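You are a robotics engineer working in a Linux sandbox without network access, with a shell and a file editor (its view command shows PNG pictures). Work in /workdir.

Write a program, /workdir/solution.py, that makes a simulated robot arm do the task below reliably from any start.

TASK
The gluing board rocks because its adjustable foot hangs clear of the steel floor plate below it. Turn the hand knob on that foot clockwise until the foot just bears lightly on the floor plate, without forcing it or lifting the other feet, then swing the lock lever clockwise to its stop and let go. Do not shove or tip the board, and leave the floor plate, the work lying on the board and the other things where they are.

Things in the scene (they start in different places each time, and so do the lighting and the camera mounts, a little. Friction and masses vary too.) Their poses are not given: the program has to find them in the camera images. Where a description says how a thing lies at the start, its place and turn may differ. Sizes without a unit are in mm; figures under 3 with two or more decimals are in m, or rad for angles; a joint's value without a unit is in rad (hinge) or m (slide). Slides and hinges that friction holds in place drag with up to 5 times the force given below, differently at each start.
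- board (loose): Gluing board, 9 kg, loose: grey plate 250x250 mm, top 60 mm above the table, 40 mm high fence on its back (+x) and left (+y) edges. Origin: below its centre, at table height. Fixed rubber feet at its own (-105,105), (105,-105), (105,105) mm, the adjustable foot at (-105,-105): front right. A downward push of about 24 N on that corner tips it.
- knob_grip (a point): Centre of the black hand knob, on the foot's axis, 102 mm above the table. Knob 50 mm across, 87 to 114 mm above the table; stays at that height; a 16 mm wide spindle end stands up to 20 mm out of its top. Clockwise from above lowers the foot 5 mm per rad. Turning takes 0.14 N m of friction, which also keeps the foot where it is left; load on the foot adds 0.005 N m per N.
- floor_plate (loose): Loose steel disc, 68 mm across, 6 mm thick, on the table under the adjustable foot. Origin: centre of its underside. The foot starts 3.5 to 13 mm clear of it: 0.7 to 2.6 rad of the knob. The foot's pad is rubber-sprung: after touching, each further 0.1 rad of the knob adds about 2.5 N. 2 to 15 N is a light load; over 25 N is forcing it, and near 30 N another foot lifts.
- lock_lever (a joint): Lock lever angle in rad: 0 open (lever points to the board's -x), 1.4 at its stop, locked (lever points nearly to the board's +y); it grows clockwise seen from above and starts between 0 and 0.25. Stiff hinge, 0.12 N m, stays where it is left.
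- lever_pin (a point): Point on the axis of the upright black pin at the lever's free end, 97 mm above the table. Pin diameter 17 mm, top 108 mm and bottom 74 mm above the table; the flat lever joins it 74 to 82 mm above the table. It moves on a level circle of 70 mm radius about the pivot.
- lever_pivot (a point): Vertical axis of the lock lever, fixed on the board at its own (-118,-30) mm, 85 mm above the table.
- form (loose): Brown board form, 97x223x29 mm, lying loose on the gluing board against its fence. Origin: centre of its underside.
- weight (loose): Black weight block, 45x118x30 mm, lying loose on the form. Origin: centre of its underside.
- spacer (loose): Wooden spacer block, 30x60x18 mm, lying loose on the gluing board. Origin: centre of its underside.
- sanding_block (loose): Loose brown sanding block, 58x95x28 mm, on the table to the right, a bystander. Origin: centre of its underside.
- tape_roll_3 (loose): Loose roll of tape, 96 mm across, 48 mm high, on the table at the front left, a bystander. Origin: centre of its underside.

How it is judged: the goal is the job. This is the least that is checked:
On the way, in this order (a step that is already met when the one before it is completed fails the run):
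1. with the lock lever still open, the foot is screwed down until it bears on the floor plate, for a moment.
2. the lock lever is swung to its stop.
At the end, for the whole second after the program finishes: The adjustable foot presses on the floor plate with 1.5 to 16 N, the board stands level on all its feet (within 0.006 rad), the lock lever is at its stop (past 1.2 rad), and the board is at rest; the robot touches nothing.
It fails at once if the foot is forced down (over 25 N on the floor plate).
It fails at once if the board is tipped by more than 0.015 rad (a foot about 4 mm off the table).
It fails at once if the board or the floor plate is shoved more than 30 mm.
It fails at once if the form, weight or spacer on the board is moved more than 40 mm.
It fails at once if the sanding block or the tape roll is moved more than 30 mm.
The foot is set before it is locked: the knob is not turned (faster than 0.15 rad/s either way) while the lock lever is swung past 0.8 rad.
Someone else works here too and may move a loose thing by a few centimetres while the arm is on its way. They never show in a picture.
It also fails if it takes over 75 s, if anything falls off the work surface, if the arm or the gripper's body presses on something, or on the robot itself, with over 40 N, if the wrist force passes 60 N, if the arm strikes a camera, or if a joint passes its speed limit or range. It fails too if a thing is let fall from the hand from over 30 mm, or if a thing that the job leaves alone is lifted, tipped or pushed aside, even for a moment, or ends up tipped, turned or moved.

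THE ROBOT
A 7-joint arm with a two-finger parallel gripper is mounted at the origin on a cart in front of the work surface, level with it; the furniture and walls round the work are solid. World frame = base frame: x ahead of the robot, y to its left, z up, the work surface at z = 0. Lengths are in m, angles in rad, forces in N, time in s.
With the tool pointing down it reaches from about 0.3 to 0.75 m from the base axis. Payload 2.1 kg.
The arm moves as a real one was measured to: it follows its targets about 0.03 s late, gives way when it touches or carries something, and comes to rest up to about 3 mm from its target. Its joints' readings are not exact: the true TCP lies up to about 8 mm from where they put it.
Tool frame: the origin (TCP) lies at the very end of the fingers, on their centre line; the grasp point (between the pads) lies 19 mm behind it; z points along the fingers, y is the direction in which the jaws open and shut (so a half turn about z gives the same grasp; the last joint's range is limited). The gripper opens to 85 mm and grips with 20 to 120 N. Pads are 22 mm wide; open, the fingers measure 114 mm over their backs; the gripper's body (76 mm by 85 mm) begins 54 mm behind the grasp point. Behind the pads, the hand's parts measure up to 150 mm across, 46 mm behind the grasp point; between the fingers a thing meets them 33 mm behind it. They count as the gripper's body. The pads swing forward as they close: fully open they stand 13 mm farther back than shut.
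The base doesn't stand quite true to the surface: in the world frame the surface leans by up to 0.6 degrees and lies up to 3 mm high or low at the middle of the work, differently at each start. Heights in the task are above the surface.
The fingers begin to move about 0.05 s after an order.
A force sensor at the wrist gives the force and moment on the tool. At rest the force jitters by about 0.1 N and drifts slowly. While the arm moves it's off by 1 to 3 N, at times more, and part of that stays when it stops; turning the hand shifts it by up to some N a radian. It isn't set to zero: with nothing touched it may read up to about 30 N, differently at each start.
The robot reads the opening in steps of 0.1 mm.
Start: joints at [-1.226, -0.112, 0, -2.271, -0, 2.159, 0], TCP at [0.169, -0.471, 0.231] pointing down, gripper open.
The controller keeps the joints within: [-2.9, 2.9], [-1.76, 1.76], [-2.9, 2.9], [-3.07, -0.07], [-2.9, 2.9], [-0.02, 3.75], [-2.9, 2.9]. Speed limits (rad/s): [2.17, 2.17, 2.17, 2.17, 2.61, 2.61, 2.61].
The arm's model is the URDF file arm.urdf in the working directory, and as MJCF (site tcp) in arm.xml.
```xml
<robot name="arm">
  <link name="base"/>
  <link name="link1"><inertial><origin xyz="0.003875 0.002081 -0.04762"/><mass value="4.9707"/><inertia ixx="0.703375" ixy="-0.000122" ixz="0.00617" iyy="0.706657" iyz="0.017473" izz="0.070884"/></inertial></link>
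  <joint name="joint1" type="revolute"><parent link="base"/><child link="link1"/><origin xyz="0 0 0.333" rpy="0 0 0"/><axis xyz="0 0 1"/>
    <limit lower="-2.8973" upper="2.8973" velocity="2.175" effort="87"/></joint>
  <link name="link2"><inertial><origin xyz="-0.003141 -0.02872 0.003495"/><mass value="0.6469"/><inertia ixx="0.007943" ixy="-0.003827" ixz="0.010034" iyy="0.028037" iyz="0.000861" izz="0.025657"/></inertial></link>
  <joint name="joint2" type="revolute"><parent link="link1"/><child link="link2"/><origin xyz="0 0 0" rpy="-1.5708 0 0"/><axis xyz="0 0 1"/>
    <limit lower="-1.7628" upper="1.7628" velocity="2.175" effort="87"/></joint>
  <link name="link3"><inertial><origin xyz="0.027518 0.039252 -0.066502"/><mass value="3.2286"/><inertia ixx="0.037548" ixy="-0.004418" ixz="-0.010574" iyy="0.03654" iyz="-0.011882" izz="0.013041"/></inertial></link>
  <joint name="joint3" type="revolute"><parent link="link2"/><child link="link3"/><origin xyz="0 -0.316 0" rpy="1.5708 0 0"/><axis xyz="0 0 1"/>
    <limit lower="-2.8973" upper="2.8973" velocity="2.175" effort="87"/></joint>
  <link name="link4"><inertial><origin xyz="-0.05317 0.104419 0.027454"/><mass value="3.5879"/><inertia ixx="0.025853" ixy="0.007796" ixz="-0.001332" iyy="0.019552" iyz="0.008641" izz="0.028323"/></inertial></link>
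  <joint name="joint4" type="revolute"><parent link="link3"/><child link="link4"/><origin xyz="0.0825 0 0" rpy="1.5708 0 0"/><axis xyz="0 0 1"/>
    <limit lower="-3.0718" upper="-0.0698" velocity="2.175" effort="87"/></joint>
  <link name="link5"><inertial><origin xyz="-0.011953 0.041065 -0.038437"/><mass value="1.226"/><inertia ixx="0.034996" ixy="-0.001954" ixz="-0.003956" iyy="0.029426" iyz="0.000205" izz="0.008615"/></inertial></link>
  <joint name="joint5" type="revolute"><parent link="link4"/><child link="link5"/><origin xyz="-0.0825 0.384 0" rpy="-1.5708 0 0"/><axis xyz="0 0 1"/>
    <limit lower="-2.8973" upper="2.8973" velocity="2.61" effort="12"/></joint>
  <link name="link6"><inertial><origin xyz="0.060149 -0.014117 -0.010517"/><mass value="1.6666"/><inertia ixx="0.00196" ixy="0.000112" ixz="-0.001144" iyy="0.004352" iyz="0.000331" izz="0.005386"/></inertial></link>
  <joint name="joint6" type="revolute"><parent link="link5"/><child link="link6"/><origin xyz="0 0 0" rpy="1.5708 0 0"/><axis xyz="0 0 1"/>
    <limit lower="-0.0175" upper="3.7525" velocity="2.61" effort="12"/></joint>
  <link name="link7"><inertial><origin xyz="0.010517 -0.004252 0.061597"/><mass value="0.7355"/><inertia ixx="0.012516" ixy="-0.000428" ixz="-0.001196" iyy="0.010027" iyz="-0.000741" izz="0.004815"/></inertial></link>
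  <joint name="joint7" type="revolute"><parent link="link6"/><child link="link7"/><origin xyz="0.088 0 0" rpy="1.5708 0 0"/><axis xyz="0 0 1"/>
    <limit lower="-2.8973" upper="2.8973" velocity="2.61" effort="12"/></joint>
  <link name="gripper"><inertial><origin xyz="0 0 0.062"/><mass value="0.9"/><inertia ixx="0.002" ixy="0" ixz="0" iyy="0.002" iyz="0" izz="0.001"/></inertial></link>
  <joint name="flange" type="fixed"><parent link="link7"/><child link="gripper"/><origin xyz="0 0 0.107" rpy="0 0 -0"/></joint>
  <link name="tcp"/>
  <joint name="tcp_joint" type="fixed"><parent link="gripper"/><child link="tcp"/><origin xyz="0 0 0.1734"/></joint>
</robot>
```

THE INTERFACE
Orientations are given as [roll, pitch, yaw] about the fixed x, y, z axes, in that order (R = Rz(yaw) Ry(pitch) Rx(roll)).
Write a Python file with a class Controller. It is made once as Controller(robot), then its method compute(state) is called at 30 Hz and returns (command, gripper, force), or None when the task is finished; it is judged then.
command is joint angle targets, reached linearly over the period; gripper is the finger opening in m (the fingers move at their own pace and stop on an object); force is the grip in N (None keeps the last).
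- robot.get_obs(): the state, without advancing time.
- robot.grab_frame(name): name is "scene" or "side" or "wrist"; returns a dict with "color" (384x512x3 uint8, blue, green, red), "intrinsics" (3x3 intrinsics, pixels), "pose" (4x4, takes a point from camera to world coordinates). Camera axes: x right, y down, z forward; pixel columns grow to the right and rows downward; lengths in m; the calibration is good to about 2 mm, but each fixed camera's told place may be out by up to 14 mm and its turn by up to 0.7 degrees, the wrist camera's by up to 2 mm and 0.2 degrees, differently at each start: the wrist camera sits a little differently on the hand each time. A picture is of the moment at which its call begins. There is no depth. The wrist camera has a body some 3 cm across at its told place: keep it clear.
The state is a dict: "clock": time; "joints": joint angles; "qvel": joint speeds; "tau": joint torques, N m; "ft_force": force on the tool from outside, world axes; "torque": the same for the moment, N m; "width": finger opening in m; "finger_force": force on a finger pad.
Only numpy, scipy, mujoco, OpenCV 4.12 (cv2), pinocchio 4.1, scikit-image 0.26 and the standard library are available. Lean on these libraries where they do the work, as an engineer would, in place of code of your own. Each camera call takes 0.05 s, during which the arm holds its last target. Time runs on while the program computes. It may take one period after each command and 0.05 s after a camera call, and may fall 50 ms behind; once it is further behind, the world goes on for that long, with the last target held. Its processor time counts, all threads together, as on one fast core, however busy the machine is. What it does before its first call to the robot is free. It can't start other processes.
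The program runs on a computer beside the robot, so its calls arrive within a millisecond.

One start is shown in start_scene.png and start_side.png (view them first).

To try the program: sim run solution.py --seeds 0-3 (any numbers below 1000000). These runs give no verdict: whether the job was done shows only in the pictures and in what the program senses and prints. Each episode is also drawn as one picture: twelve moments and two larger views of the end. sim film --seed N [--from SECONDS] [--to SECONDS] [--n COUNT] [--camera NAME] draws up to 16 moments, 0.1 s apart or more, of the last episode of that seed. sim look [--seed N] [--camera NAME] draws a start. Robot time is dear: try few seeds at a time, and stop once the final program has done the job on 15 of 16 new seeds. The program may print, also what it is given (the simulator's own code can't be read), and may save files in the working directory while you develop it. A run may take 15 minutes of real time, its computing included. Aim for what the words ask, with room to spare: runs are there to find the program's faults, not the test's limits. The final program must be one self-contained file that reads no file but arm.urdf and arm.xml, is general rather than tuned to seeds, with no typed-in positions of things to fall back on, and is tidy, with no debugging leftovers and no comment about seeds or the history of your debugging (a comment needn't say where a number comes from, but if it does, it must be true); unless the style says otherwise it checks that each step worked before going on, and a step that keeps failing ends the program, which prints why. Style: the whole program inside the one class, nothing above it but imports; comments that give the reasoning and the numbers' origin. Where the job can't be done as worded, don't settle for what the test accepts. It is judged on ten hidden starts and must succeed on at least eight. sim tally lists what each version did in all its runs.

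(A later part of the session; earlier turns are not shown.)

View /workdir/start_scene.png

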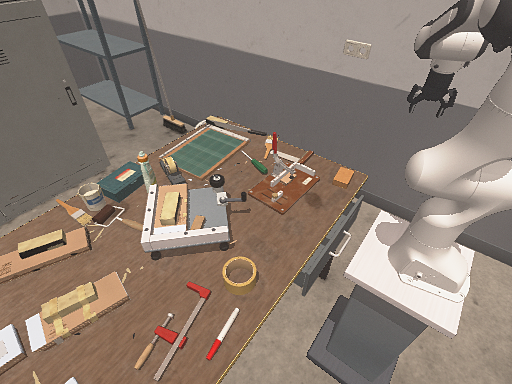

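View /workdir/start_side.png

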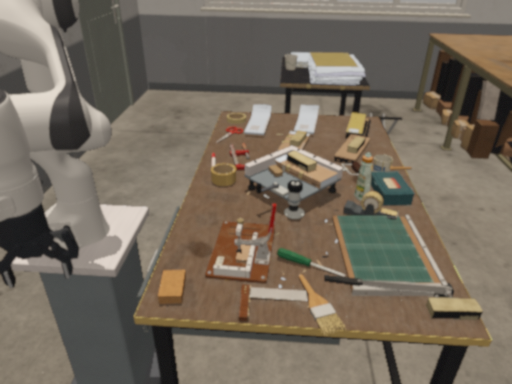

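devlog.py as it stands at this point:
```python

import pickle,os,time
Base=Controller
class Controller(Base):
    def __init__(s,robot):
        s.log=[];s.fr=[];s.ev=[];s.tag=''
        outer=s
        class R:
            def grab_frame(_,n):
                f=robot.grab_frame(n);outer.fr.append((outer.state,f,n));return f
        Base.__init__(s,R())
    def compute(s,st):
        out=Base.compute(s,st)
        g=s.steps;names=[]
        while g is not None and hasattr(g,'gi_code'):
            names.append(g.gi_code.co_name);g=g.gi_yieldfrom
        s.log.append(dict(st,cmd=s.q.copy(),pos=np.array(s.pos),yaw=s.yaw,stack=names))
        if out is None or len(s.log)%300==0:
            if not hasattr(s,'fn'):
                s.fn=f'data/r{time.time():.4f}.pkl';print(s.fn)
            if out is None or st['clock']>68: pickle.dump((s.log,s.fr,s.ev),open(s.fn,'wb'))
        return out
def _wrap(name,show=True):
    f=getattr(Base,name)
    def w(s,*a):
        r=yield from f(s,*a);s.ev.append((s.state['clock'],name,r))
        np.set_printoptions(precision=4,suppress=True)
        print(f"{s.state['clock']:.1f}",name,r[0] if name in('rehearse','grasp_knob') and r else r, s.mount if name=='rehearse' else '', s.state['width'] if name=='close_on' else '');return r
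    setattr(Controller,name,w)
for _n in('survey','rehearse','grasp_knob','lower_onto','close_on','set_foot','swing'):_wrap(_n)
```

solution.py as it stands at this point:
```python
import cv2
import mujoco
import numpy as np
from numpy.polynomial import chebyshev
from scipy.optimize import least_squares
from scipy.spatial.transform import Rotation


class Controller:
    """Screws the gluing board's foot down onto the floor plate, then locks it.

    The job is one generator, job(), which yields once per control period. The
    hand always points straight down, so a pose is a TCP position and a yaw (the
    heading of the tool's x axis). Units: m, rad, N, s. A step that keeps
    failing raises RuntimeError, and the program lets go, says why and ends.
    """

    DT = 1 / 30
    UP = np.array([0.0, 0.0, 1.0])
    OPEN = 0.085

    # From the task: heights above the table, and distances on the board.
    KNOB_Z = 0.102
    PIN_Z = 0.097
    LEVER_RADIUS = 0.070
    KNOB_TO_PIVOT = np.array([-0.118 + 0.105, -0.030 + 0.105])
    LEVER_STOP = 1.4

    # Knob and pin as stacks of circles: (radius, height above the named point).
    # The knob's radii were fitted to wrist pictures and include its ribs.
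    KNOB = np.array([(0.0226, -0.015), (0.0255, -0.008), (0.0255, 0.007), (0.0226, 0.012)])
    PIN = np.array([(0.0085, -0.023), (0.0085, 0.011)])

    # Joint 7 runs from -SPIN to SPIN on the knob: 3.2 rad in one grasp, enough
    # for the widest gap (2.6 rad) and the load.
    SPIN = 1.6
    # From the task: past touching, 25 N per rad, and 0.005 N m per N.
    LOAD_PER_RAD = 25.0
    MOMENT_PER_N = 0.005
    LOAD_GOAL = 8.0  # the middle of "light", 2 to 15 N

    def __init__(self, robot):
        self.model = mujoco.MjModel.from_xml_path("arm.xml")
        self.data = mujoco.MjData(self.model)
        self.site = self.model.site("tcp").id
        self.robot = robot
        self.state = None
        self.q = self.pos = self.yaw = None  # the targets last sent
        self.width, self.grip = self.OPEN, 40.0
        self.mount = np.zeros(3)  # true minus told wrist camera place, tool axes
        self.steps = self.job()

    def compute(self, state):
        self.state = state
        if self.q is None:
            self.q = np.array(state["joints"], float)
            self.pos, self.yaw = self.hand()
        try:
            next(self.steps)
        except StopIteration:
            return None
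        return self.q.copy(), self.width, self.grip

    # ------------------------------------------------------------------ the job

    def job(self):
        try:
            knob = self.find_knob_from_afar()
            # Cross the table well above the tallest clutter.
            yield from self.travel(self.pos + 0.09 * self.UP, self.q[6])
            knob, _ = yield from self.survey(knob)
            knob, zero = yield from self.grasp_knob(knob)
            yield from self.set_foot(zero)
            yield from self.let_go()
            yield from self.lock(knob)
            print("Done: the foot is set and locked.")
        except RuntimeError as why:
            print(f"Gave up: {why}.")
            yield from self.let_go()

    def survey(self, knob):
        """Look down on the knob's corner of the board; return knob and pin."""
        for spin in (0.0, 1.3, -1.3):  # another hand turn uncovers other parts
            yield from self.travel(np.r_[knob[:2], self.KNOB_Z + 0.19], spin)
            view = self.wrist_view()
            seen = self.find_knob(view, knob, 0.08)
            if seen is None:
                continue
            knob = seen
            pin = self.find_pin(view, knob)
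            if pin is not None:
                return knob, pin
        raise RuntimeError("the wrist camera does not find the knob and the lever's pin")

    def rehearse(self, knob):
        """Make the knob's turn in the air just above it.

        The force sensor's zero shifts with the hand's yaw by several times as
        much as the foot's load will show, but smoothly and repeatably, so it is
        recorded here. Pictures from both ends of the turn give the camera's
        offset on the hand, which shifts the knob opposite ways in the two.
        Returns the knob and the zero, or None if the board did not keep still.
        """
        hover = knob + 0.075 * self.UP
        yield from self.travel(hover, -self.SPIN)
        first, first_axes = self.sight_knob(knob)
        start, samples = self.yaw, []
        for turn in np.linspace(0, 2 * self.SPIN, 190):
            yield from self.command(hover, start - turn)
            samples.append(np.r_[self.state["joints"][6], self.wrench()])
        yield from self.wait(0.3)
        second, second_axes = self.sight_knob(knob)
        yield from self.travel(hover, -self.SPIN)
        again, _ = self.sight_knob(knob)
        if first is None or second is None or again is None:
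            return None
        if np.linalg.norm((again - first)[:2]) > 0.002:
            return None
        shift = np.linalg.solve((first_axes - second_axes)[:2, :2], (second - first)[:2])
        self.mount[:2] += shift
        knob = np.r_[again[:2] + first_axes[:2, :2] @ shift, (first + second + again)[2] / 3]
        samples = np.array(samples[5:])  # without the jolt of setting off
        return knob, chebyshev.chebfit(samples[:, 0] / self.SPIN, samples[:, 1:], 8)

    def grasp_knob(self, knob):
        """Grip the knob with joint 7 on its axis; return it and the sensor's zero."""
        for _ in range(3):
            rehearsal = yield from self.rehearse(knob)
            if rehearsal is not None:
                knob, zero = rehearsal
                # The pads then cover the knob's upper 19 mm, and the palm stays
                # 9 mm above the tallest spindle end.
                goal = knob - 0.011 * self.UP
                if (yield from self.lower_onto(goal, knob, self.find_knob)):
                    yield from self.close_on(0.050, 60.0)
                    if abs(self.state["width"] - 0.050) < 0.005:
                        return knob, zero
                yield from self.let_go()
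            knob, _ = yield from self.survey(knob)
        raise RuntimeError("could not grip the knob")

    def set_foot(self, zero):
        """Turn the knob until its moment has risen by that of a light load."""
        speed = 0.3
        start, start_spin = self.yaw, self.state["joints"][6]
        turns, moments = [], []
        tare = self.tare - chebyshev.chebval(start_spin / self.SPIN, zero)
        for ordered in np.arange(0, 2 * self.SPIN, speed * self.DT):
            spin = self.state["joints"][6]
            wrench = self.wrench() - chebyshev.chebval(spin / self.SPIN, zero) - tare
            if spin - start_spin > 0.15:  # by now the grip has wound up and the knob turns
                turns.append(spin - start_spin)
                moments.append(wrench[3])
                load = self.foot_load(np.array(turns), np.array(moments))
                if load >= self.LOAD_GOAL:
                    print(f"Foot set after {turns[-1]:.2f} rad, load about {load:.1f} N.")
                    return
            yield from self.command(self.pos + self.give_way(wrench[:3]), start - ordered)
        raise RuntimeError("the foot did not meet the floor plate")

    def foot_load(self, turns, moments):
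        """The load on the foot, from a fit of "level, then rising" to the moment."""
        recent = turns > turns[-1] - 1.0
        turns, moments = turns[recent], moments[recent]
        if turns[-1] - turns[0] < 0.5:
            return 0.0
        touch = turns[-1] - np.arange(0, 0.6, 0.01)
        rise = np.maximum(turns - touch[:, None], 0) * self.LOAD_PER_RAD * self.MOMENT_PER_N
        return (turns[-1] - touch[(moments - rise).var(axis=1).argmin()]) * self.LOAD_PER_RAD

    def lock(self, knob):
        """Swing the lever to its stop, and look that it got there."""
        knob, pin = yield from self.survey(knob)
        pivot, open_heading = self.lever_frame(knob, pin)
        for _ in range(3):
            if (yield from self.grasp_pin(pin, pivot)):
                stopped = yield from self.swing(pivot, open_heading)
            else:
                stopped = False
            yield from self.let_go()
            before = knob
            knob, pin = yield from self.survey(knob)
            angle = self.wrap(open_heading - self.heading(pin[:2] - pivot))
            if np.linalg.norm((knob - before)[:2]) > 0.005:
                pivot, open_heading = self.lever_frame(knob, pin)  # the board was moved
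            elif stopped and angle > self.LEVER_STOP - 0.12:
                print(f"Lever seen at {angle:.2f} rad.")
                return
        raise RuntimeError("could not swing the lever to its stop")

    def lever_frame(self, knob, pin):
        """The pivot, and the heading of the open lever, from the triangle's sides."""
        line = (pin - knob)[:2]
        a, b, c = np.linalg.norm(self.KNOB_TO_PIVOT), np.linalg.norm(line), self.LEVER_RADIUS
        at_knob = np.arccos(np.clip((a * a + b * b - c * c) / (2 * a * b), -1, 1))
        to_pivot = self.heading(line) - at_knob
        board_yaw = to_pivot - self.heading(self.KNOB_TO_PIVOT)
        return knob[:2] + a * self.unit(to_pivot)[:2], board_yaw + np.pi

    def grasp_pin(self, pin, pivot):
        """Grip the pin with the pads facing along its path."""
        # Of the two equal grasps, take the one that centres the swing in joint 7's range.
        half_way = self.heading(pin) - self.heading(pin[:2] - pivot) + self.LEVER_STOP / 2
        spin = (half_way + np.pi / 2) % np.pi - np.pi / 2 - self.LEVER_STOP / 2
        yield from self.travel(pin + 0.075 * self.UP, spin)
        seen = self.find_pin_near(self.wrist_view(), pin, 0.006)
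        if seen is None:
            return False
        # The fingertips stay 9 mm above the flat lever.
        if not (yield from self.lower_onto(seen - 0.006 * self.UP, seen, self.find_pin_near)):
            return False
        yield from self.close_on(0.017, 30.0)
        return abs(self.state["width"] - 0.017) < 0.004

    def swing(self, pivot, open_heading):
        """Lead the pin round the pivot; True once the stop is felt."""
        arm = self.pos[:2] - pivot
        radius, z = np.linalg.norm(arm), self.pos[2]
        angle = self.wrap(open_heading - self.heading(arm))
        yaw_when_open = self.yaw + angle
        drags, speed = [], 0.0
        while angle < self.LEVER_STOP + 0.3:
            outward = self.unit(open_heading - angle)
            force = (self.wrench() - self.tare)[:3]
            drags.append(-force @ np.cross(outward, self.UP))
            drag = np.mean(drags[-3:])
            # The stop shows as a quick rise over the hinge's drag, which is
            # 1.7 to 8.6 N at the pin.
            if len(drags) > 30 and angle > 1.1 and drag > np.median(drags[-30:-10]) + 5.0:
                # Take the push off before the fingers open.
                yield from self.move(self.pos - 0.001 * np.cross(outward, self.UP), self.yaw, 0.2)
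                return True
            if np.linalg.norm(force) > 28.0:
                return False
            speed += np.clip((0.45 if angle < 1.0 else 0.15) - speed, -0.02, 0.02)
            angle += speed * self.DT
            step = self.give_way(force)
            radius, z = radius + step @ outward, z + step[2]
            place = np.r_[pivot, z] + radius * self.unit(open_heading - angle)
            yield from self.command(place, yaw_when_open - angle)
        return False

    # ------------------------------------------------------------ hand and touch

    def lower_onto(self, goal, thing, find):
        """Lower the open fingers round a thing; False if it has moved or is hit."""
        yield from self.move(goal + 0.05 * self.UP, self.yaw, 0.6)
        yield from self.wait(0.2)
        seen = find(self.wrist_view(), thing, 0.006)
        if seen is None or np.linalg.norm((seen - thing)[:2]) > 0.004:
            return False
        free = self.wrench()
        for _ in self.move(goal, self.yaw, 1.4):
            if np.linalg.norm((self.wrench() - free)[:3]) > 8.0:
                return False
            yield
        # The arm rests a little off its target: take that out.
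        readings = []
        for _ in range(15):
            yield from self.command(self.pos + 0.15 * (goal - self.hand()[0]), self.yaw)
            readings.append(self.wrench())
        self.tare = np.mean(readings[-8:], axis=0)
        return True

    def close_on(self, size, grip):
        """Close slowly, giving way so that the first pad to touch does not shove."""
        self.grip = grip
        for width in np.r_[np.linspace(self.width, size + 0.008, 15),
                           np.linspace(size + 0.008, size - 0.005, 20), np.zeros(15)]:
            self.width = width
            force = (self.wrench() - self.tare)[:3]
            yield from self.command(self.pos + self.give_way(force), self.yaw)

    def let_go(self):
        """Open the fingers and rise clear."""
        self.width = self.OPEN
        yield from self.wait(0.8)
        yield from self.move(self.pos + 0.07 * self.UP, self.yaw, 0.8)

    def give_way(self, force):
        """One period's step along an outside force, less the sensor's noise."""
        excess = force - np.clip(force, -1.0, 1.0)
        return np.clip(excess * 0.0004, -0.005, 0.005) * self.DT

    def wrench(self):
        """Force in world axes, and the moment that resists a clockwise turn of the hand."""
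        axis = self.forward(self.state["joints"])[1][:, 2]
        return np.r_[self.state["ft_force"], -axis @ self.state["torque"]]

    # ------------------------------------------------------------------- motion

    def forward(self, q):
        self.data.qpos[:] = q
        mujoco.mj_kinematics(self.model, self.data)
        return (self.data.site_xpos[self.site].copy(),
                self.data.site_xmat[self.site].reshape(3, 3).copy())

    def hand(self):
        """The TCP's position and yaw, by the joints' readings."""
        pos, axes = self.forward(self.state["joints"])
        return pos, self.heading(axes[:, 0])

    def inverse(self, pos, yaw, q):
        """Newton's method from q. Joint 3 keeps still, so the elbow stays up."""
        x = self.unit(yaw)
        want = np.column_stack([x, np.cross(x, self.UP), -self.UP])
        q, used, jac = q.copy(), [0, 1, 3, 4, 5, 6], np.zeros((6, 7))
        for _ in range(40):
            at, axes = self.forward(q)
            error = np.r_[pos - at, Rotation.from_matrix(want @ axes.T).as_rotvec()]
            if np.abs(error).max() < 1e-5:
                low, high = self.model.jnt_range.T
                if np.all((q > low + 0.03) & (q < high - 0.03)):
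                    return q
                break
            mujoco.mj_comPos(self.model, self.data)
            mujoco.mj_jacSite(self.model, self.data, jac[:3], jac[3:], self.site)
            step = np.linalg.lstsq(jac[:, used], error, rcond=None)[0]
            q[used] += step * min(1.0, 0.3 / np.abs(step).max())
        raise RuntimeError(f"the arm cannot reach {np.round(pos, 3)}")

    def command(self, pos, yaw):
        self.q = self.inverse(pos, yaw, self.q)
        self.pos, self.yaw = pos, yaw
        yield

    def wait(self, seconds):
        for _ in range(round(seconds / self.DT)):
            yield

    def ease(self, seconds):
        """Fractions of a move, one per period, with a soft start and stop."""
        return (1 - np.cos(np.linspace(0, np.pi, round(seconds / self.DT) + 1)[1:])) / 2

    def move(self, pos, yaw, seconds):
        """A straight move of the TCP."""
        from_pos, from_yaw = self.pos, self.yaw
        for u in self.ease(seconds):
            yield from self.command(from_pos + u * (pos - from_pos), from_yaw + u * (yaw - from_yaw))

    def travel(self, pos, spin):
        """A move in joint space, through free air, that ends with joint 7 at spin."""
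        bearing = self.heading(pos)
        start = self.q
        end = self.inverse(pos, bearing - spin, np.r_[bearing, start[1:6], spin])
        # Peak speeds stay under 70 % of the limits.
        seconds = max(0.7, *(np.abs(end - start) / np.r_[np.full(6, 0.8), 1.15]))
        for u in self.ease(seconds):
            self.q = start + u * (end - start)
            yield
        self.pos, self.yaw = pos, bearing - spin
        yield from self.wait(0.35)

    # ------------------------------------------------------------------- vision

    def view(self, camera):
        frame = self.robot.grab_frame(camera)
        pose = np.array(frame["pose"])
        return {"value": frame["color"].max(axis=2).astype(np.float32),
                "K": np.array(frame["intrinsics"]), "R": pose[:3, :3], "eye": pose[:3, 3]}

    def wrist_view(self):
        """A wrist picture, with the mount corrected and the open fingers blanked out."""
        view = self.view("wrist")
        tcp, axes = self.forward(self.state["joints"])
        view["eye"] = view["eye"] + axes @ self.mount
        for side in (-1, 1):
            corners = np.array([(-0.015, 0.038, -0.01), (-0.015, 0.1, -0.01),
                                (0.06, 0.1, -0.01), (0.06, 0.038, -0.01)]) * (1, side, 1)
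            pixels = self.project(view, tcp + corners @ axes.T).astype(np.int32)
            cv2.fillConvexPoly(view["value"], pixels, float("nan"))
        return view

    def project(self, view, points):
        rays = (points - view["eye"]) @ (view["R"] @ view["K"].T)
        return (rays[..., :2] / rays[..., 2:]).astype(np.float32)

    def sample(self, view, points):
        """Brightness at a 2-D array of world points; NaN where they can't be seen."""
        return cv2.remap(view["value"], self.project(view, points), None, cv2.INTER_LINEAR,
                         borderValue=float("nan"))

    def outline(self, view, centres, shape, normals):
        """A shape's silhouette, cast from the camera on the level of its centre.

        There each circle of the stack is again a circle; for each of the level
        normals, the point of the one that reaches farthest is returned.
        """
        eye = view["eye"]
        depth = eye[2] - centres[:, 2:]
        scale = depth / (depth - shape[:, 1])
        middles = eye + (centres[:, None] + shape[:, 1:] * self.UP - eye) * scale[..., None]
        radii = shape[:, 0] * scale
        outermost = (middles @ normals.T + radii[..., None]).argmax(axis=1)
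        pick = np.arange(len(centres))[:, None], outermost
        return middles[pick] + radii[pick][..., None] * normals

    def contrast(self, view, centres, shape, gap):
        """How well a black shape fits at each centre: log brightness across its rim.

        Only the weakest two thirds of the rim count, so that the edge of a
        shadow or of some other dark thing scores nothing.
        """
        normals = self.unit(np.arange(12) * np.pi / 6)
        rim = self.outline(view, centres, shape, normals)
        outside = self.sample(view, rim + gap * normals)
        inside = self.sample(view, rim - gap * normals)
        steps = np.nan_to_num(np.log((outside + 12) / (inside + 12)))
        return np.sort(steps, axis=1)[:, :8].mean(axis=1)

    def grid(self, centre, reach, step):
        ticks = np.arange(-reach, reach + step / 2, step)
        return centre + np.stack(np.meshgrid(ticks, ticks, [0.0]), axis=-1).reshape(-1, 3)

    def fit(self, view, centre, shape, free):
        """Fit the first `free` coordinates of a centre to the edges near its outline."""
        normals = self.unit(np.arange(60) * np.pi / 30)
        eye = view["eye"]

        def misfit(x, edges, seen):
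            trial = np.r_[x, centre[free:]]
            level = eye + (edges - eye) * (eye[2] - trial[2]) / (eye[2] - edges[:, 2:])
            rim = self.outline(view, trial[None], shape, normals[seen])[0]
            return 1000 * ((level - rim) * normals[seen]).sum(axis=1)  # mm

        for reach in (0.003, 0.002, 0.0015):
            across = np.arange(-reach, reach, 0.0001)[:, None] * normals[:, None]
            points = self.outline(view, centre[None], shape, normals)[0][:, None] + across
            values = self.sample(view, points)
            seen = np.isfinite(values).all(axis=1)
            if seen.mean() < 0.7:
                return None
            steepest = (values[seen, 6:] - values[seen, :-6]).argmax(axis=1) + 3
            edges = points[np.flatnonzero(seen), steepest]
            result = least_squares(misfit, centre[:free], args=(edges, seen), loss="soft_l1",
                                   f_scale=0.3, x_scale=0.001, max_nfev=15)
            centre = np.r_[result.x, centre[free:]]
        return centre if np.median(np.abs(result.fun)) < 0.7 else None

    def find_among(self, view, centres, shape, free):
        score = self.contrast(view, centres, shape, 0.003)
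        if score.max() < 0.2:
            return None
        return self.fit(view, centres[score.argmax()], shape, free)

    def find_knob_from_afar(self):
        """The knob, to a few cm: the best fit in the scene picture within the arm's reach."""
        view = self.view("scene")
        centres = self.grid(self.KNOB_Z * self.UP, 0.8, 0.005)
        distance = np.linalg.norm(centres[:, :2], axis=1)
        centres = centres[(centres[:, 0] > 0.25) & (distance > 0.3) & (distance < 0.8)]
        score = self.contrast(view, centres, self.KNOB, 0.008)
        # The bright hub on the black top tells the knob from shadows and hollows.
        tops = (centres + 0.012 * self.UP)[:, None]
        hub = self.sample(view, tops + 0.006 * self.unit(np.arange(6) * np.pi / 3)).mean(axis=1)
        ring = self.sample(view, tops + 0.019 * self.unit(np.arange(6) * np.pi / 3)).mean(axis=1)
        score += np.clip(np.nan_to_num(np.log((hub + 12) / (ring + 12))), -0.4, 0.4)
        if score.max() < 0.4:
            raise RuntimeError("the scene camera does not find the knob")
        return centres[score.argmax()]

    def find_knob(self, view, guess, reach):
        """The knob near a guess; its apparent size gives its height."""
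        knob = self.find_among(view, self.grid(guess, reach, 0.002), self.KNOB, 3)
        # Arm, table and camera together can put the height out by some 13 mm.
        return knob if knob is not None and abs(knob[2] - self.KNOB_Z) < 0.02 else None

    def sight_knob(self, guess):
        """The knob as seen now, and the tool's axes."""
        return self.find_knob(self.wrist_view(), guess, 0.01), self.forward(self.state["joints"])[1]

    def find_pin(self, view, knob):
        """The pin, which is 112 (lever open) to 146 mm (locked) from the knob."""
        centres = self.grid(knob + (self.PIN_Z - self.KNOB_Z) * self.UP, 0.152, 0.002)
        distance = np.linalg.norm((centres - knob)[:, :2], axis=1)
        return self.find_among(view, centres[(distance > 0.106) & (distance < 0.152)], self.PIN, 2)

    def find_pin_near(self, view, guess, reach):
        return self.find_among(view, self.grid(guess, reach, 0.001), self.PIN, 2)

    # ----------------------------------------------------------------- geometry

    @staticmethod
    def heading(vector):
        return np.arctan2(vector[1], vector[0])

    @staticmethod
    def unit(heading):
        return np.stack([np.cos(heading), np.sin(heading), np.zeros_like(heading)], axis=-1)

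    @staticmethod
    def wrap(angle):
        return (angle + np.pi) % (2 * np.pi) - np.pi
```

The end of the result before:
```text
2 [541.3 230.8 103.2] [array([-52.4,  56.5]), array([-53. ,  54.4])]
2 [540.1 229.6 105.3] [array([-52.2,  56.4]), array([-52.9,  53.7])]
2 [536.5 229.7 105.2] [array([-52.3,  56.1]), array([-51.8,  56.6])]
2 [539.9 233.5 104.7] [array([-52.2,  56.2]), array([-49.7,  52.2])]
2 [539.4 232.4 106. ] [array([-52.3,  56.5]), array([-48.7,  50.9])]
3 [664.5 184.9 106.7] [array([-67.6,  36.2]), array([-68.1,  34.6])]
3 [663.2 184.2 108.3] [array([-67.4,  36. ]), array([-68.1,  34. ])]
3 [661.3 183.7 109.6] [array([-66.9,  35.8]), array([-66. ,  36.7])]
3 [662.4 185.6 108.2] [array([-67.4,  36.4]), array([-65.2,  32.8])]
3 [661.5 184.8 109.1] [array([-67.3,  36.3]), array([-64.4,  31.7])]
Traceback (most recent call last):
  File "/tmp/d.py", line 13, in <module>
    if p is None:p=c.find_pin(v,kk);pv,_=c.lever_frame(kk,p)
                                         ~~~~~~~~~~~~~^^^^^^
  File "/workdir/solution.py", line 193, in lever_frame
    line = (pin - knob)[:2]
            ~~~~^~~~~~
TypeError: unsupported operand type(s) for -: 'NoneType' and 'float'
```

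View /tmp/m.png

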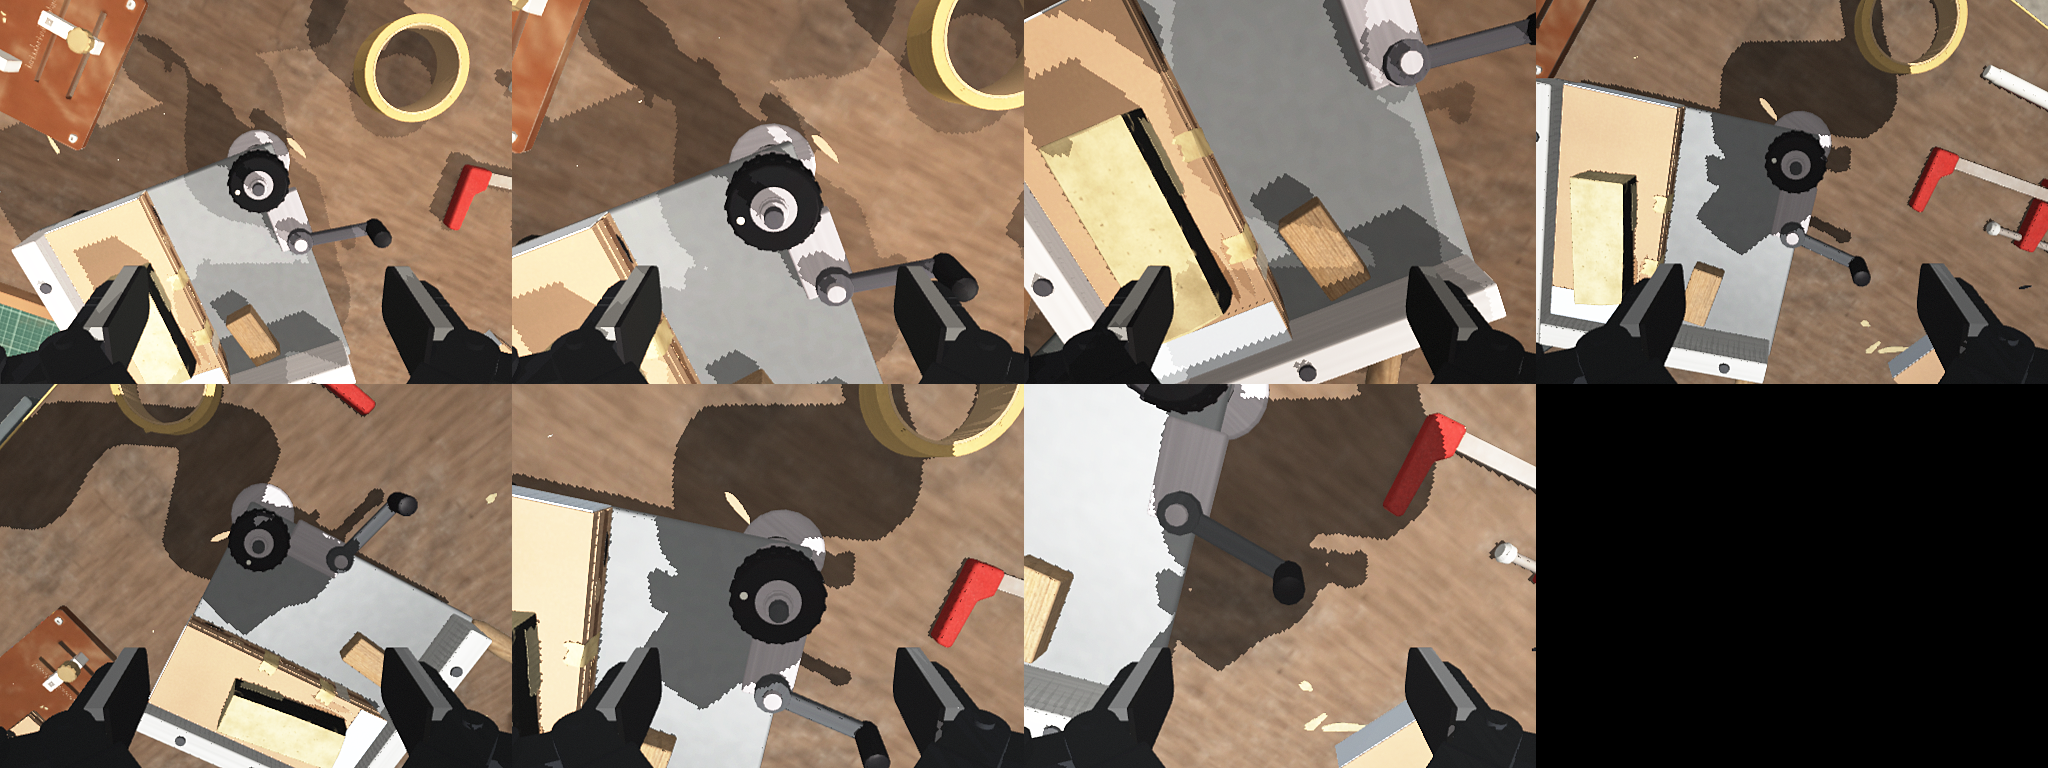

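```bash
cd /workdir; cat > /tmp/d.py <<'E'
import sys;sys.path.insert(0,'/workdir')
import pickle,numpy as np,time,cv2
from solution import Controller
np.set_printoptions(precision=1,suppress=True,linewidth=150)
class R:
    def grab_frame(s,n):return s.f
r=R();c=Controller(r);tiles=[]
rel={2:(-.1215,.0313),3:(-.1159,-.0193),4:(-.0019,.1234),5:(.0597,.1131)}
for i in(2,3,4,5):
    log,fr=pickle.load(open(f'data/v{i}.pkl','rb'))
    r.f=fr[0][1];k=c.find_knob_from_afar()
    for st,f in fr[1:]:
        r.f=f;c.state=st;v=c.wrist_view();kk=c.find_knob(v,k,.08)
        g=c.grid(kk+np.r_[rel[i],-.005],.008,.001);s=c.contrast(v,g,c.PIN,.003);p0=g[s.argmax()];p=c.fit(v,p0,c.PIN,2)
        q=c.find_pin(v,kk)
        print(i,s.max(),(p0-kk)*1e3,None if p is None else (p-kk)*1e3,None if q is None else (q-kk)*1e3)
        if p is None:p=p0
        u=c.project(v,p);t=cv2.resize(cv2.getRectSubPix(f['color'],(64,64),tuple(map(float,u))),None,fx=5,fy=5,interpolation=2)
        t=(255*(t/255)**.6).astype('u1')
        for e in c.project(v,c.outline(v,p[None],c.PIN,c.unit(np.arange(30)*np.pi/15))[0]):cv2.circle(t,tuple(((e-u)*5+159.5).astype(int).tolist()),1,(0,255,0),-1)
        tiles.append(t)
cv2.imwrite('/tmp/m.png',np.vstack([np.hstack(tiles[i*5:i*5+5]) for i in range(4)]))
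E
python3 /tmp/d.py
```

View /tmp/m.png

```text
2 1.2937611 [-118.5   31.3   -5. ] [-118.1   30.3   -5. ] [-118.1   30.3   -5. ]
2 1.0384268 [-117.5   31.3   -5. ] [-117.2   30.    -5. ] [-117.2   30.    -5. ]
2 0.6525495 [-118.5   30.3   -5. ] [-116.6   31.4   -5. ] [-116.6   31.4   -5. ]
2 0.0 [-129.5   23.3   -5. ] None None
2 0.0 [-129.5   23.3   -5. ] None None
3 0.9806515 [-113.9  -17.3   -5. ] [-112.5  -18.7   -5. ] [-112.5  -18.7   -5. ]
3 0.8879895 [-109.9  -19.3   -5. ] [-112.1  -18.3   -5. ] [-112.1  -18.4   -5. ]
3 0.89207095 [-110.9  -18.3   -5. ] [-110.   -16.3   -5. ] [-110.   -16.3   -5. ]
3 1.3329663 [-110.9  -19.3   -5. ] [-110.   -19.6   -5. ] [-109.8  -19.8   -5. ]
3 0.1301591 [-109.9  -19.3   -5. ] None None
4 0.993945 [ -1.9 121.4  -5. ] None None
4 0.0 [ -2.9 115.4  -5. ] None None
4 0.9080087 [  0.1 118.4  -5. ] [ -1.2 120.9  -5. ] [ -1.2 120.9  -5. ]
4 0.42737454 [ -1.9 122.4  -5. ] [ -0.2 120.3  -5. ] None
4 0.0 [  2.1 115.4  -5. ] None None
5 1.153656 [ 58.7 111.1  -5. ] None [ 57.8 109.3  -5. ]
5 1.1081612 [ 58.7 111.1  -5. ] [ 57.7 109.1  -5. ] [ 57.7 109.   -5. ]
5 1.2546399 [ 58.7 109.1  -5. ] [ 56.9 108.4  -5. ] [ 56.8 108.4  -5. ]
5 0.09924474 [ 61.7 113.1  -5. ] None None
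5 0.0 [ 51.7 105.1  -5. ] None None
```

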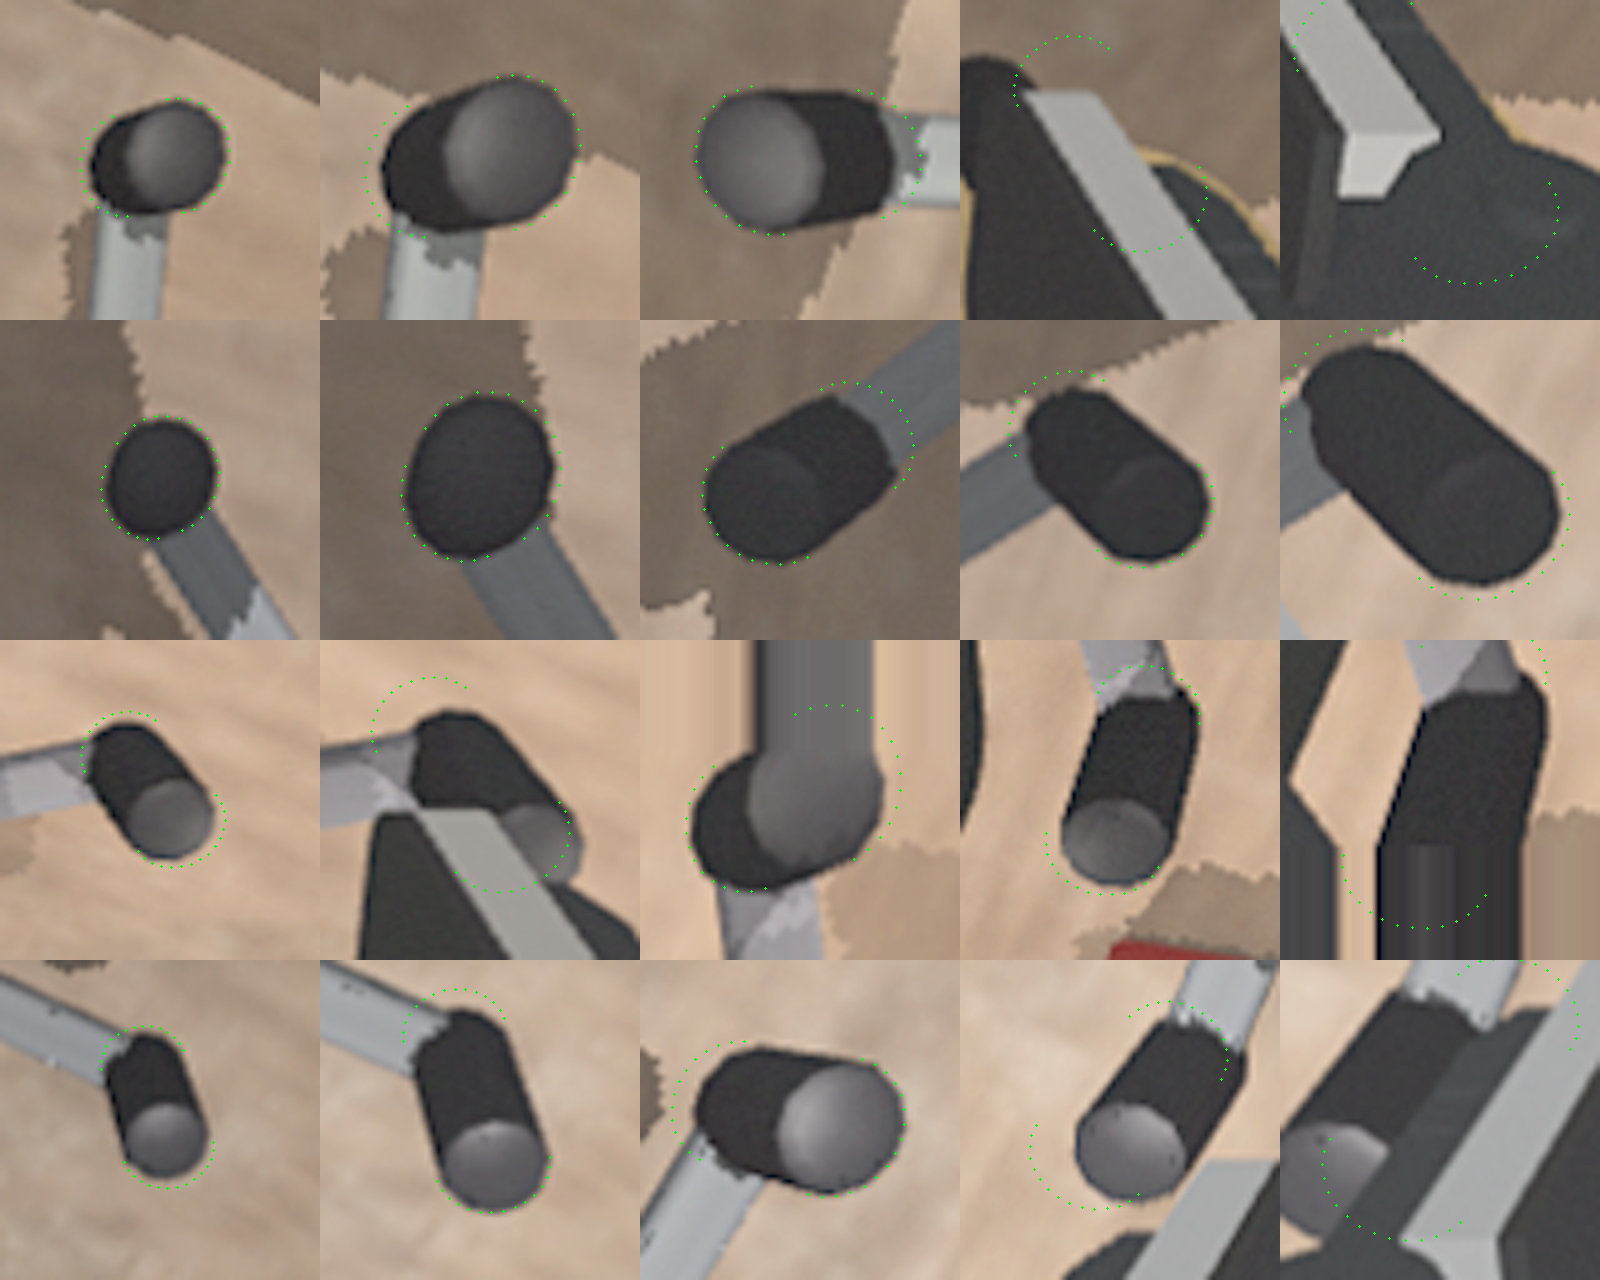

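```bash
cd /workdir; cat > /tmp/e.py <<'E'
import sys;sys.path.insert(0,'/workdir')
import pickle,numpy as np,time,cv2,solution
from solution import Controller
np.set_printoptions(precision=1,suppress=True,linewidth=150)
last={}
ls=solution.least_squares
def L(*a,**k):last['r']=ls(*a,**k);return last['r']
solution.least_squares=L
class R:
    def grab_frame(s,n):return s.f
r=R();c=Controller(r);V=[]
rel={2:(-.1175,.03),3:(-.112,-.0183),4:(-.0012,.121),5:(.0577,.109)}
for i,ks in((2,(1,2,3)),(3,(1,2,3,4)),(4,(1,4)),(5,(1,2,3))):
    log,fr=pickle.load(open(f'data/v{i}.pkl','rb'))
    r.f=fr[0][1];k=c.find_knob_from_afar()
    for j in ks:
        c.state,r.f=fr[j];v=c.wrist_view();V.append((i,v,c.find_knob(v,k,.08)))
for rr in(.0085,.0082):
 for lo in(-.023,-.02,-.017,-.015):
  for hi in(.005,.007,.009):
    P=np.array([(rr,lo),(rr,hi)]);res=[];o={}
    for i,v,kk in V:
        g=c.grid(kk+np.r_[rel[i],-.005],.006,.001);p=c.fit(v,g[c.contrast(v,g,P,.003).argmax()],P,2);res.append(np.median(abs(last['r'].fun)))
        o.setdefault(i,[]).append(last['r'].x-kk[:2])
    print(rr,lo,hi,'%.2f %.2f spread %.2f'%(np.mean(res),max(res),np.mean([np.std(x,0).sum() for x in o.values()])*1e3),np.linalg.norm(np.mean(o[2],0)-[-.052,.056]).round(4),np.linalg.norm(np.mean(o[3],0)-[-.067,.036]).round(4))
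E
python3 /tmp/e.py
```

```text
0.0085 -0.023 0.005 0.22 0.41 spread 1.00 0.0712 0.071
0.0085 -0.023 0.007 0.33 0.46 spread 0.67 0.0708 0.0707
0.0085 -0.023 0.009 0.48 0.79 spread 0.95 0.0705 0.0703
0.0085 -0.02 0.005 0.23 0.36 spread 0.91 0.0711 0.0709
0.0085 -0.02 0.007 0.23 0.46 spread 0.69 0.0708 0.0706
0.0085 -0.02 0.009 0.33 0.45 spread 0.86 0.0705 0.0704
0.0085 -0.017 0.005 0.38 0.60 spread 0.81 0.071 0.0707
0.0085 -0.017 0.007 0.24 0.39 spread 0.70 0.0707 0.0705
0.0085 -0.017 0.009 0.25 0.49 spread 0.91 0.0705 0.0703
0.0085 -0.015 0.005 0.42 0.63 spread 1.21 0.0709 0.0706
0.0085 -0.015 0.007 0.33 0.58 spread 0.85 0.0706 0.0704
0.0085 -0.015 0.009 0.22 0.39 spread 1.01 0.0704 0.0702
0.0082 -0.023 0.005 0.25 0.32 spread 1.08 0.0713 0.071
0.0082 -0.023 0.007 0.22 0.34 spread 0.70 0.071 0.0708
0.0082 -0.023 0.009 0.36 0.65 spread 0.70 0.0707 0.0705
0.0082 -0.02 0.005 0.35 0.50 spread 0.92 0.0712 0.0709
0.0082 -0.02 0.007 0.24 0.39 spread 0.72 0.0709 0.0707
0.0082 -0.02 0.009 0.23 0.47 spread 0.75 0.0706 0.0705
0.0082 -0.017 0.005 0.49 0.63 spread 1.15 0.0711 0.0708
0.0082 -0.017 0.007 0.37 0.57 spread 0.75 0.0708 0.0706
0.0082 -0.017 0.009 0.25 0.33 spread 0.83 0.0705 0.0704
0.0082 -0.015 0.005 0.44 0.79 spread 1.36 0.071 0.0707
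0.0082 -0.015 0.007 0.47 0.72 spread 1.04 0.0707 0.0705
0.0082 -0.015 0.009 0.32 0.50 spread 0.98 0.0705 0.0703
```

```bash
cd /workdir; python3 - <<'E'
import re
s=open('solution.py').read()
def sub(a,b,new):
    global s
    i=s.index(a);j=s.index(b,i);s=s[:i]+new+s[j:]
sub('    PIN_Z = 0.097','    LEVER_RADIUS','    PIN_Z = 0.097\n    PIVOT_Z = 0.085\n')
sub('    # Knob and pin as stacks','    # Joint 7 runs','''    # The knob, the pin and the pivot's bolt head as stacks of circles: (radius,
    # height above the named point), matched to their outlines in wrist pictures.
    KNOB = np.array([(0.0226, -0.015), (0.0255, -0.008), (0.0255, 0.007), (0.0226, 0.012)])
    PIN = np.array([(0.0085, -0.019), (0.0085, 0.007)])
    BOLT = np.array([(0.006, 0.002)])

''')
s=s.replace("        self.steps = self.job()","        self.tare = None  # the sensor's reading just before the fingers close\n        self.steps = self.job()")
sub('            knob, _ = yield from self.survey(knob)\n            knob, zero','            yield from self.set_foot','''            knob, pivot, pin = yield from self.survey(knob)
            if self.lever_angle(knob, pivot, pin) > 0.6:
                raise RuntimeError("the lever is not open, so the knob must not be turned")
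            zero = yield from self.rehearse(knob)
            knob = yield from self.calibrate(knob)
            knob = yield from self.grasp_knob(knob)
''')
sub('    def survey(','    def set_foot','''    def survey(self, knob):
        """Look down on the knob's corner of the board; return knob, pivot and pin."""
        for spin in (0.0, 1.3, -1.3):  # another turn of the hand uncovers other parts
            yield from self.travel(knob + 0.19 * self.UP, spin)
            view = self.wrist_view()
            seen = self.find_knob(view, knob, 0.08)
            if seen is None:
                continue
            # From this far its size says little about its height: keep the one known.
            ray = seen - view["eye"]
            knob = view["eye"] + ray * (knob[2] - view["eye"][2]) / ray[2]
            lever = self.find_lever(view, knob)
            if lever is not None:
                return knob, *lever
        raise RuntimeError("the wrist camera does not find the knob and the lever")

    def rehearse(self, knob):
        """Make the knob's turn in the air above it; return the sensor's zero by yaw.

        The zero shifts with the hand's yaw by several times as much as the
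        foot's load will show, but smoothly and repeatably. The sweep is a little
        wider than the real turn, so it still serves if the board is then moved.
        """
        reach = self.SPIN + 0.2
        yield from self.travel(knob + self.HOVER, -reach)
        yaws, readings = [], []
        for yaw in np.linspace(self.yaw, self.yaw - 2 * reach, 200):
            yield from self.command(self.pos, yaw)
            yaws.append(self.hand_yaw())
            readings.append(self.wrench())
        # The first readings hold the jolt of setting off.
        curves = [Chebyshev.fit(yaws[5:], column, 8) for column in np.array(readings[5:]).T]
        return lambda yaw: np.array([curve(yaw) for curve in curves])

    def calibrate(self, knob):
        """Find the camera's offset on the hand; return the knob, measured from close by.

        In two pictures half a turn apart, that offset shifts the knob opposite ways.
        """
        for _ in range(3):
            sights, axes = [], []
            for spin in (self.SPIN, -self.SPIN):
                yield from self.travel(knob + self.HOVER, spin)
                sights.append(self.find_knob(self.wrist_view(), knob, 0.05))
                axes.append(self.forward(self.state["joints"])[1])
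            if any(sight is None for sight in sights):
                knob, _, _ = yield from self.survey(knob)
                continue
            shift = np.linalg.solve((axes[0] - axes[1])[:2, :2], (sights[1] - sights[0])[:2])
            knob = np.r_[sights[1][:2], (sights[0][2] + sights[1][2]) / 2]
            if np.linalg.norm(shift) < 0.006:  # more means the board was moved in between
                self.mount[:2] = shift
                return knob + axes[1] @ self.mount
        raise RuntimeError("the pictures of the knob do not agree")

    def grasp_knob(self, knob):
        """Grip the knob with joint 7 on its axis; return where it is."""
        for _ in range(3):
            yield from self.travel(knob + self.HOVER, -self.SPIN)
            # The pads cover the knob's upper 19 mm, and the palm stays 9 mm
            # above the tallest spindle end.
            if (yield from self.lower_onto(knob, self.KNOB, 0.011)):
                if (yield from self.close_on(0.050, 60.0)):
                    return knob
            yield from self.let_go()
            seen = self.find_knob(self.wrist_view(), knob, 0.06)
            if seen is None:
                seen, _, _ = yield from self.survey(knob)
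            knob = np.r_[seen[:2], knob[2]]
        raise RuntimeError("could not grip the knob")

''')
sub('        start, start_spin','                moments.append','''        start, start_seen = self.yaw, self.hand_yaw()
        turns, moments = [], []
        tare = self.tare - zero(start_seen)
        for ordered in np.arange(0, 2 * self.SPIN, speed * self.DT):
            yaw = self.hand_yaw()
            wrench = self.wrench() - zero(yaw) - tare
            if start_seen - yaw > 0.15:  # by now the grip has wound up and the knob turns
                turns.append(start_seen - yaw)
''')
sub('    def lock(','    def grasp_pin','''    def lock(self, knob):
        """Swing the lever to its stop, and look that it got there."""
        knob, pivot, pin = yield from self.survey(knob)
        for _ in range(3):
            angle = self.lever_angle(knob, pivot, pin)
            stopped = False
            if (yield from self.grasp_pin(pivot, pin, angle)):
                stopped = yield from self.swing(self.heading(pin - pivot) + angle, angle)
            yield from self.let_go()
            knob, pivot, pin = yield from self.survey(knob)
            angle = self.lever_angle(knob, pivot, pin)
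            if stopped and angle > self.LEVER_STOP - 0.1:
                print(f"Lever seen at {angle:.2f} rad.")
                return
        raise RuntimeError("could not swing the lever to its stop")

    def lever_angle(self, knob, pivot, pin):
        board_yaw = self.heading(pivot - knob) - self.heading(self.KNOB_TO_PIVOT)
        return self.wrap(board_yaw + np.pi - self.heading(pin - pivot))

''')
sub('    def grasp_pin','        yaw_when_open','''    def grasp_pin(self, pivot, pin, angle):
        """Grip the pin with the pads facing along its path."""
        # Of the two equal grasps, take the one that centres the swing in joint 7's range.
        half = (self.LEVER_STOP - angle) / 2
        half_way = self.heading(pin) - self.heading(pin - pivot) + half
        yield from self.travel(pin + self.HOVER, self.wrap(2 * half_way) / 2 - half)
        # The fingertips stay 9 mm above the flat lever.
        if not (yield from self.lower_onto(pin, self.PIN, 0.006)):
            return False
        return (yield from self.close_on(0.017, 30.0))

    def swing(self, open_heading, angle):
        """Lead the gripped pin round the pivot; True once the stop is felt."""
        radius, z = self.LEVER_RADIUS, self.pos[2]
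        pivot = (self.pos - radius * self.unit(open_heading - angle))[:2]
''')
sub('    def lower_onto','        free = self.wrench()','''    def lower_onto(self, thing, shape, depth):
        """Lower the open fingers to a depth below a thing's centre.

        A last picture on the way corrects the aim. False if the thing has been
        moved or the fingers meet something.
        """
        yield from self.move(thing + 0.045 * self.UP, self.yaw, 0.6)
        yield from self.wait(0.2)
        seen = self.find_among(self.wrist_view(), self.grid(thing, 0.006, 0.001), shape, 2)
        if seen is None or np.linalg.norm(seen - thing) > 0.005:
            return False
        goal = seen - depth * self.UP
''')
s=s.replace('''does not shove."""
''','''does not shove.

        True if the fingers stop at the size of the thing.
        """
''').replace('''            yield from self.command(self.pos + self.give_way(force), self.yaw)
''','''            yield from self.command(self.pos + self.give_way(force), self.yaw)
        return abs(self.state["width"] - size) < 0.005
''')
s=s.replace('''    def inverse(''','''    def hand_yaw(self):
        """The yaw by the joints' readings, without a jump at half a turn."""
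        return self.yaw + self.wrap(self.hand()[1] - self.yaw)

    def inverse(''')
sub('    def sight_knob','    # ----------------------------------------------------------------- geometry','''    def find_lever(self, view, knob):
        """Pivot and pin: a black pin, with a bolt head where it puts the pivot."""
        # The pin is 112 (lever open) to 146 mm (locked) from the knob.
        centres = self.grid(knob + (self.PIN_Z - self.KNOB_Z) * self.UP, 0.152, 0.002)
        distance = np.linalg.norm((centres - knob)[:, :2], axis=1)
        centres = centres[(distance > 0.106) & (distance < 0.152)]
        score = self.contrast(view, centres, self.PIN, 0.003)
        # The bolt head is light on dark, so it is sought in the negative.
        negative = dict(view, value=12 * (255 - view["value"]) / (view["value"] + 12))
        to_pivot = np.linalg.norm(self.KNOB_TO_PIVOT)
        for _ in range(4):
            if score.max() < 0.3:
                break
            best = centres[score.argmax()]
            score[np.linalg.norm(centres - best, axis=1) < 0.015] = 0
            pin = self.fit(view, best, self.PIN, 2)
            if pin is None:
                continue
            # The triangle's three sides are known; its sense is that of an open lever.
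            to_pin = np.linalg.norm((pin - knob)[:2])
            cosine = (to_pivot**2 + to_pin**2 - self.LEVER_RADIUS**2) / (2 * to_pivot * to_pin)
            heading = self.heading(pin - knob) - np.arccos(min(cosine, 1.0))
            guess = knob + to_pivot * self.unit(heading) + (self.PIVOT_Z - self.KNOB_Z) * self.UP
            # Near the stop the triangle is flat and fixes the pivot only loosely.
            pivot = self.find_among(negative, self.grid(guess, 0.016, 0.001), self.BOLT, 2)
            if pivot is None:
                continue
            sides = np.linalg.norm([(pivot - knob)[:2], (pivot - pin)[:2]], axis=1)
            if np.abs(sides - (to_pivot, self.LEVER_RADIUS)).max() < 0.004:
                return pivot, pin
        return None

''')
s=s.replace("from numpy.polynomial import chebyshev","from numpy.polynomial import Chebyshev").replace("    OPEN = 0.085\n","    OPEN = 0.085\n    HOVER = 0.075 * UP  # above the knob's centre, this clears the spindle by 43 mm\n")
s=s.replace("(-0.015, 0.038, -0.01), (-0.015, 0.1, -0.01)","(-0.012, 0.038, -0.01), (-0.012, 0.1, -0.01)")
open('solution.py','w').write(s)
d=open('devlog.py').read()
d=d.replace("r[0] if name in('rehearse','grasp_knob') and r else r, s.mount if name=='rehearse'","r, s.mount if name=='calibrate'").replace("'rehearse','grasp_knob','lower","'calibrate','grasp_knob','lower")
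open('devlog.py','w').write(d)
E
cat > /tmp/c.py <<'E'
import sys,glob;sys.path.insert(0,'/workdir')
import pickle,numpy as np,time,cv2
from solution import Controller
np.set_printoptions(precision=1,suppress=True,linewidth=150)
class R:
    def grab_frame(s,n):return s.f
r=R();c=Controller(r)
for fn in sorted(glob.glob('data/v*.pkl')):
    log,fr=pickle.load(open(fn,'rb'))
    r.f=fr[0][1];k=c.find_knob_from_afar()
    for st,f in fr[1:]:
        r.f=f;c.state=st;t=time.process_time();v=c.wrist_view();kk=c.find_knob(v,k,.08);p=c.find_lever(v,kk);t=time.process_time()-t
        print(fn,kk*1e3,None if p is None else ((p[0]-kk)*1e3,(p[1]-kk)*1e3,round(c.lever_angle(kk,*p),3)),round(t,2))
E
python3 /tmp/c.py
```

```text
data/v2.pkl [541.3 230.8 103.2] (array([-52.5,  56.2, -17. ]), array([-118.4,   30.7,   -5. ]), np.float64(0.212)) 0.1
data/v2.pkl [540.1 229.6 105.3] (array([-52.3,  55.9, -17. ]), array([-117.8,   30.7,   -5. ]), np.float64(0.214)) 0.09
data/v2.pkl [536.5 229.7 105.2] (array([-52.2,  56.1, -17. ]), array([-118.1,   30.7,   -5. ]), np.float64(0.21)) 0.1
data/v2.pkl [539.9 233.5 104.7] None 0.07
data/v2.pkl [539.4 232.4 106. ] None 0.07
data/v3.pkl [664.5 184.9 106.7] (array([-67.6,  35.9, -17. ]), array([-112.6,  -18.6,   -5. ]), np.float64(0.032)) 0.1
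data/v3.pkl [663.2 184.2 108.3] (array([-67.5,  35.6, -17. ]), array([-112.3,  -18.4,   -5. ]), np.float64(0.035)) 0.1
data/v3.pkl [661.3 183.7 109.6] (array([-66.9,  35.9, -17. ]), array([-111.4,  -18. ,   -5. ]), np.float64(0.026)) 0.09
data/v3.pkl [662.4 185.6 108.2] (array([-67.2,  36. , -17. ]), array([-111.5,  -18.9,   -5. ]), np.float64(0.016)) 0.09
data/v3.pkl [661.5 184.8 109.1] None 0.07
data/v4.pkl [517.6 249.3 105.9] (array([ 42.7,  65.2, -17. ]), array([ -1.2, 121.3,  -5. ]), np.float64(0.155)) 0.11
data/v4.pkl [516.3 247.7 108.2] None 0.09
data/v4.pkl [515.4 247.3 107.9] (array([ 42.2,  64.3, -17. ]), array([ -1.3, 120.1,  -5. ]), np.float64(0.157)) 0.1
data/v4.pkl [515.8 248.7 108.2] (array([ 42.1,  65.1, -17. ]), array([ -1.6, 121.6,  -5. ]), np.float64(0.166)) 0.11
data/v4.pkl [515.5 247.5 109.3] None 0.08
data/v5.pkl [503.1 323.7 101.3] (array([ 67.2,  39.7, -17. ]), array([ 58.8, 111.1,  -5. ]), np.float64(0.245)) 0.11
data/v5.pkl [502.1 322.4 103.1] (array([ 67.4,  40. , -17. ]), array([ 59.3, 111.4,  -5. ]), np.float64(0.251)) 0.12
data/v5.pkl [500.6 323.2 103.6] (array([ 66.1,  39. , -17. ]), array([ 58.5, 109.1,  -5. ]), np.float64(0.253)) 0.1
data/v5.pkl [502.6 323.7 103.1] None 0.09
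data/v5.pkl [502.3 322.8 103.8] None 0.08
```

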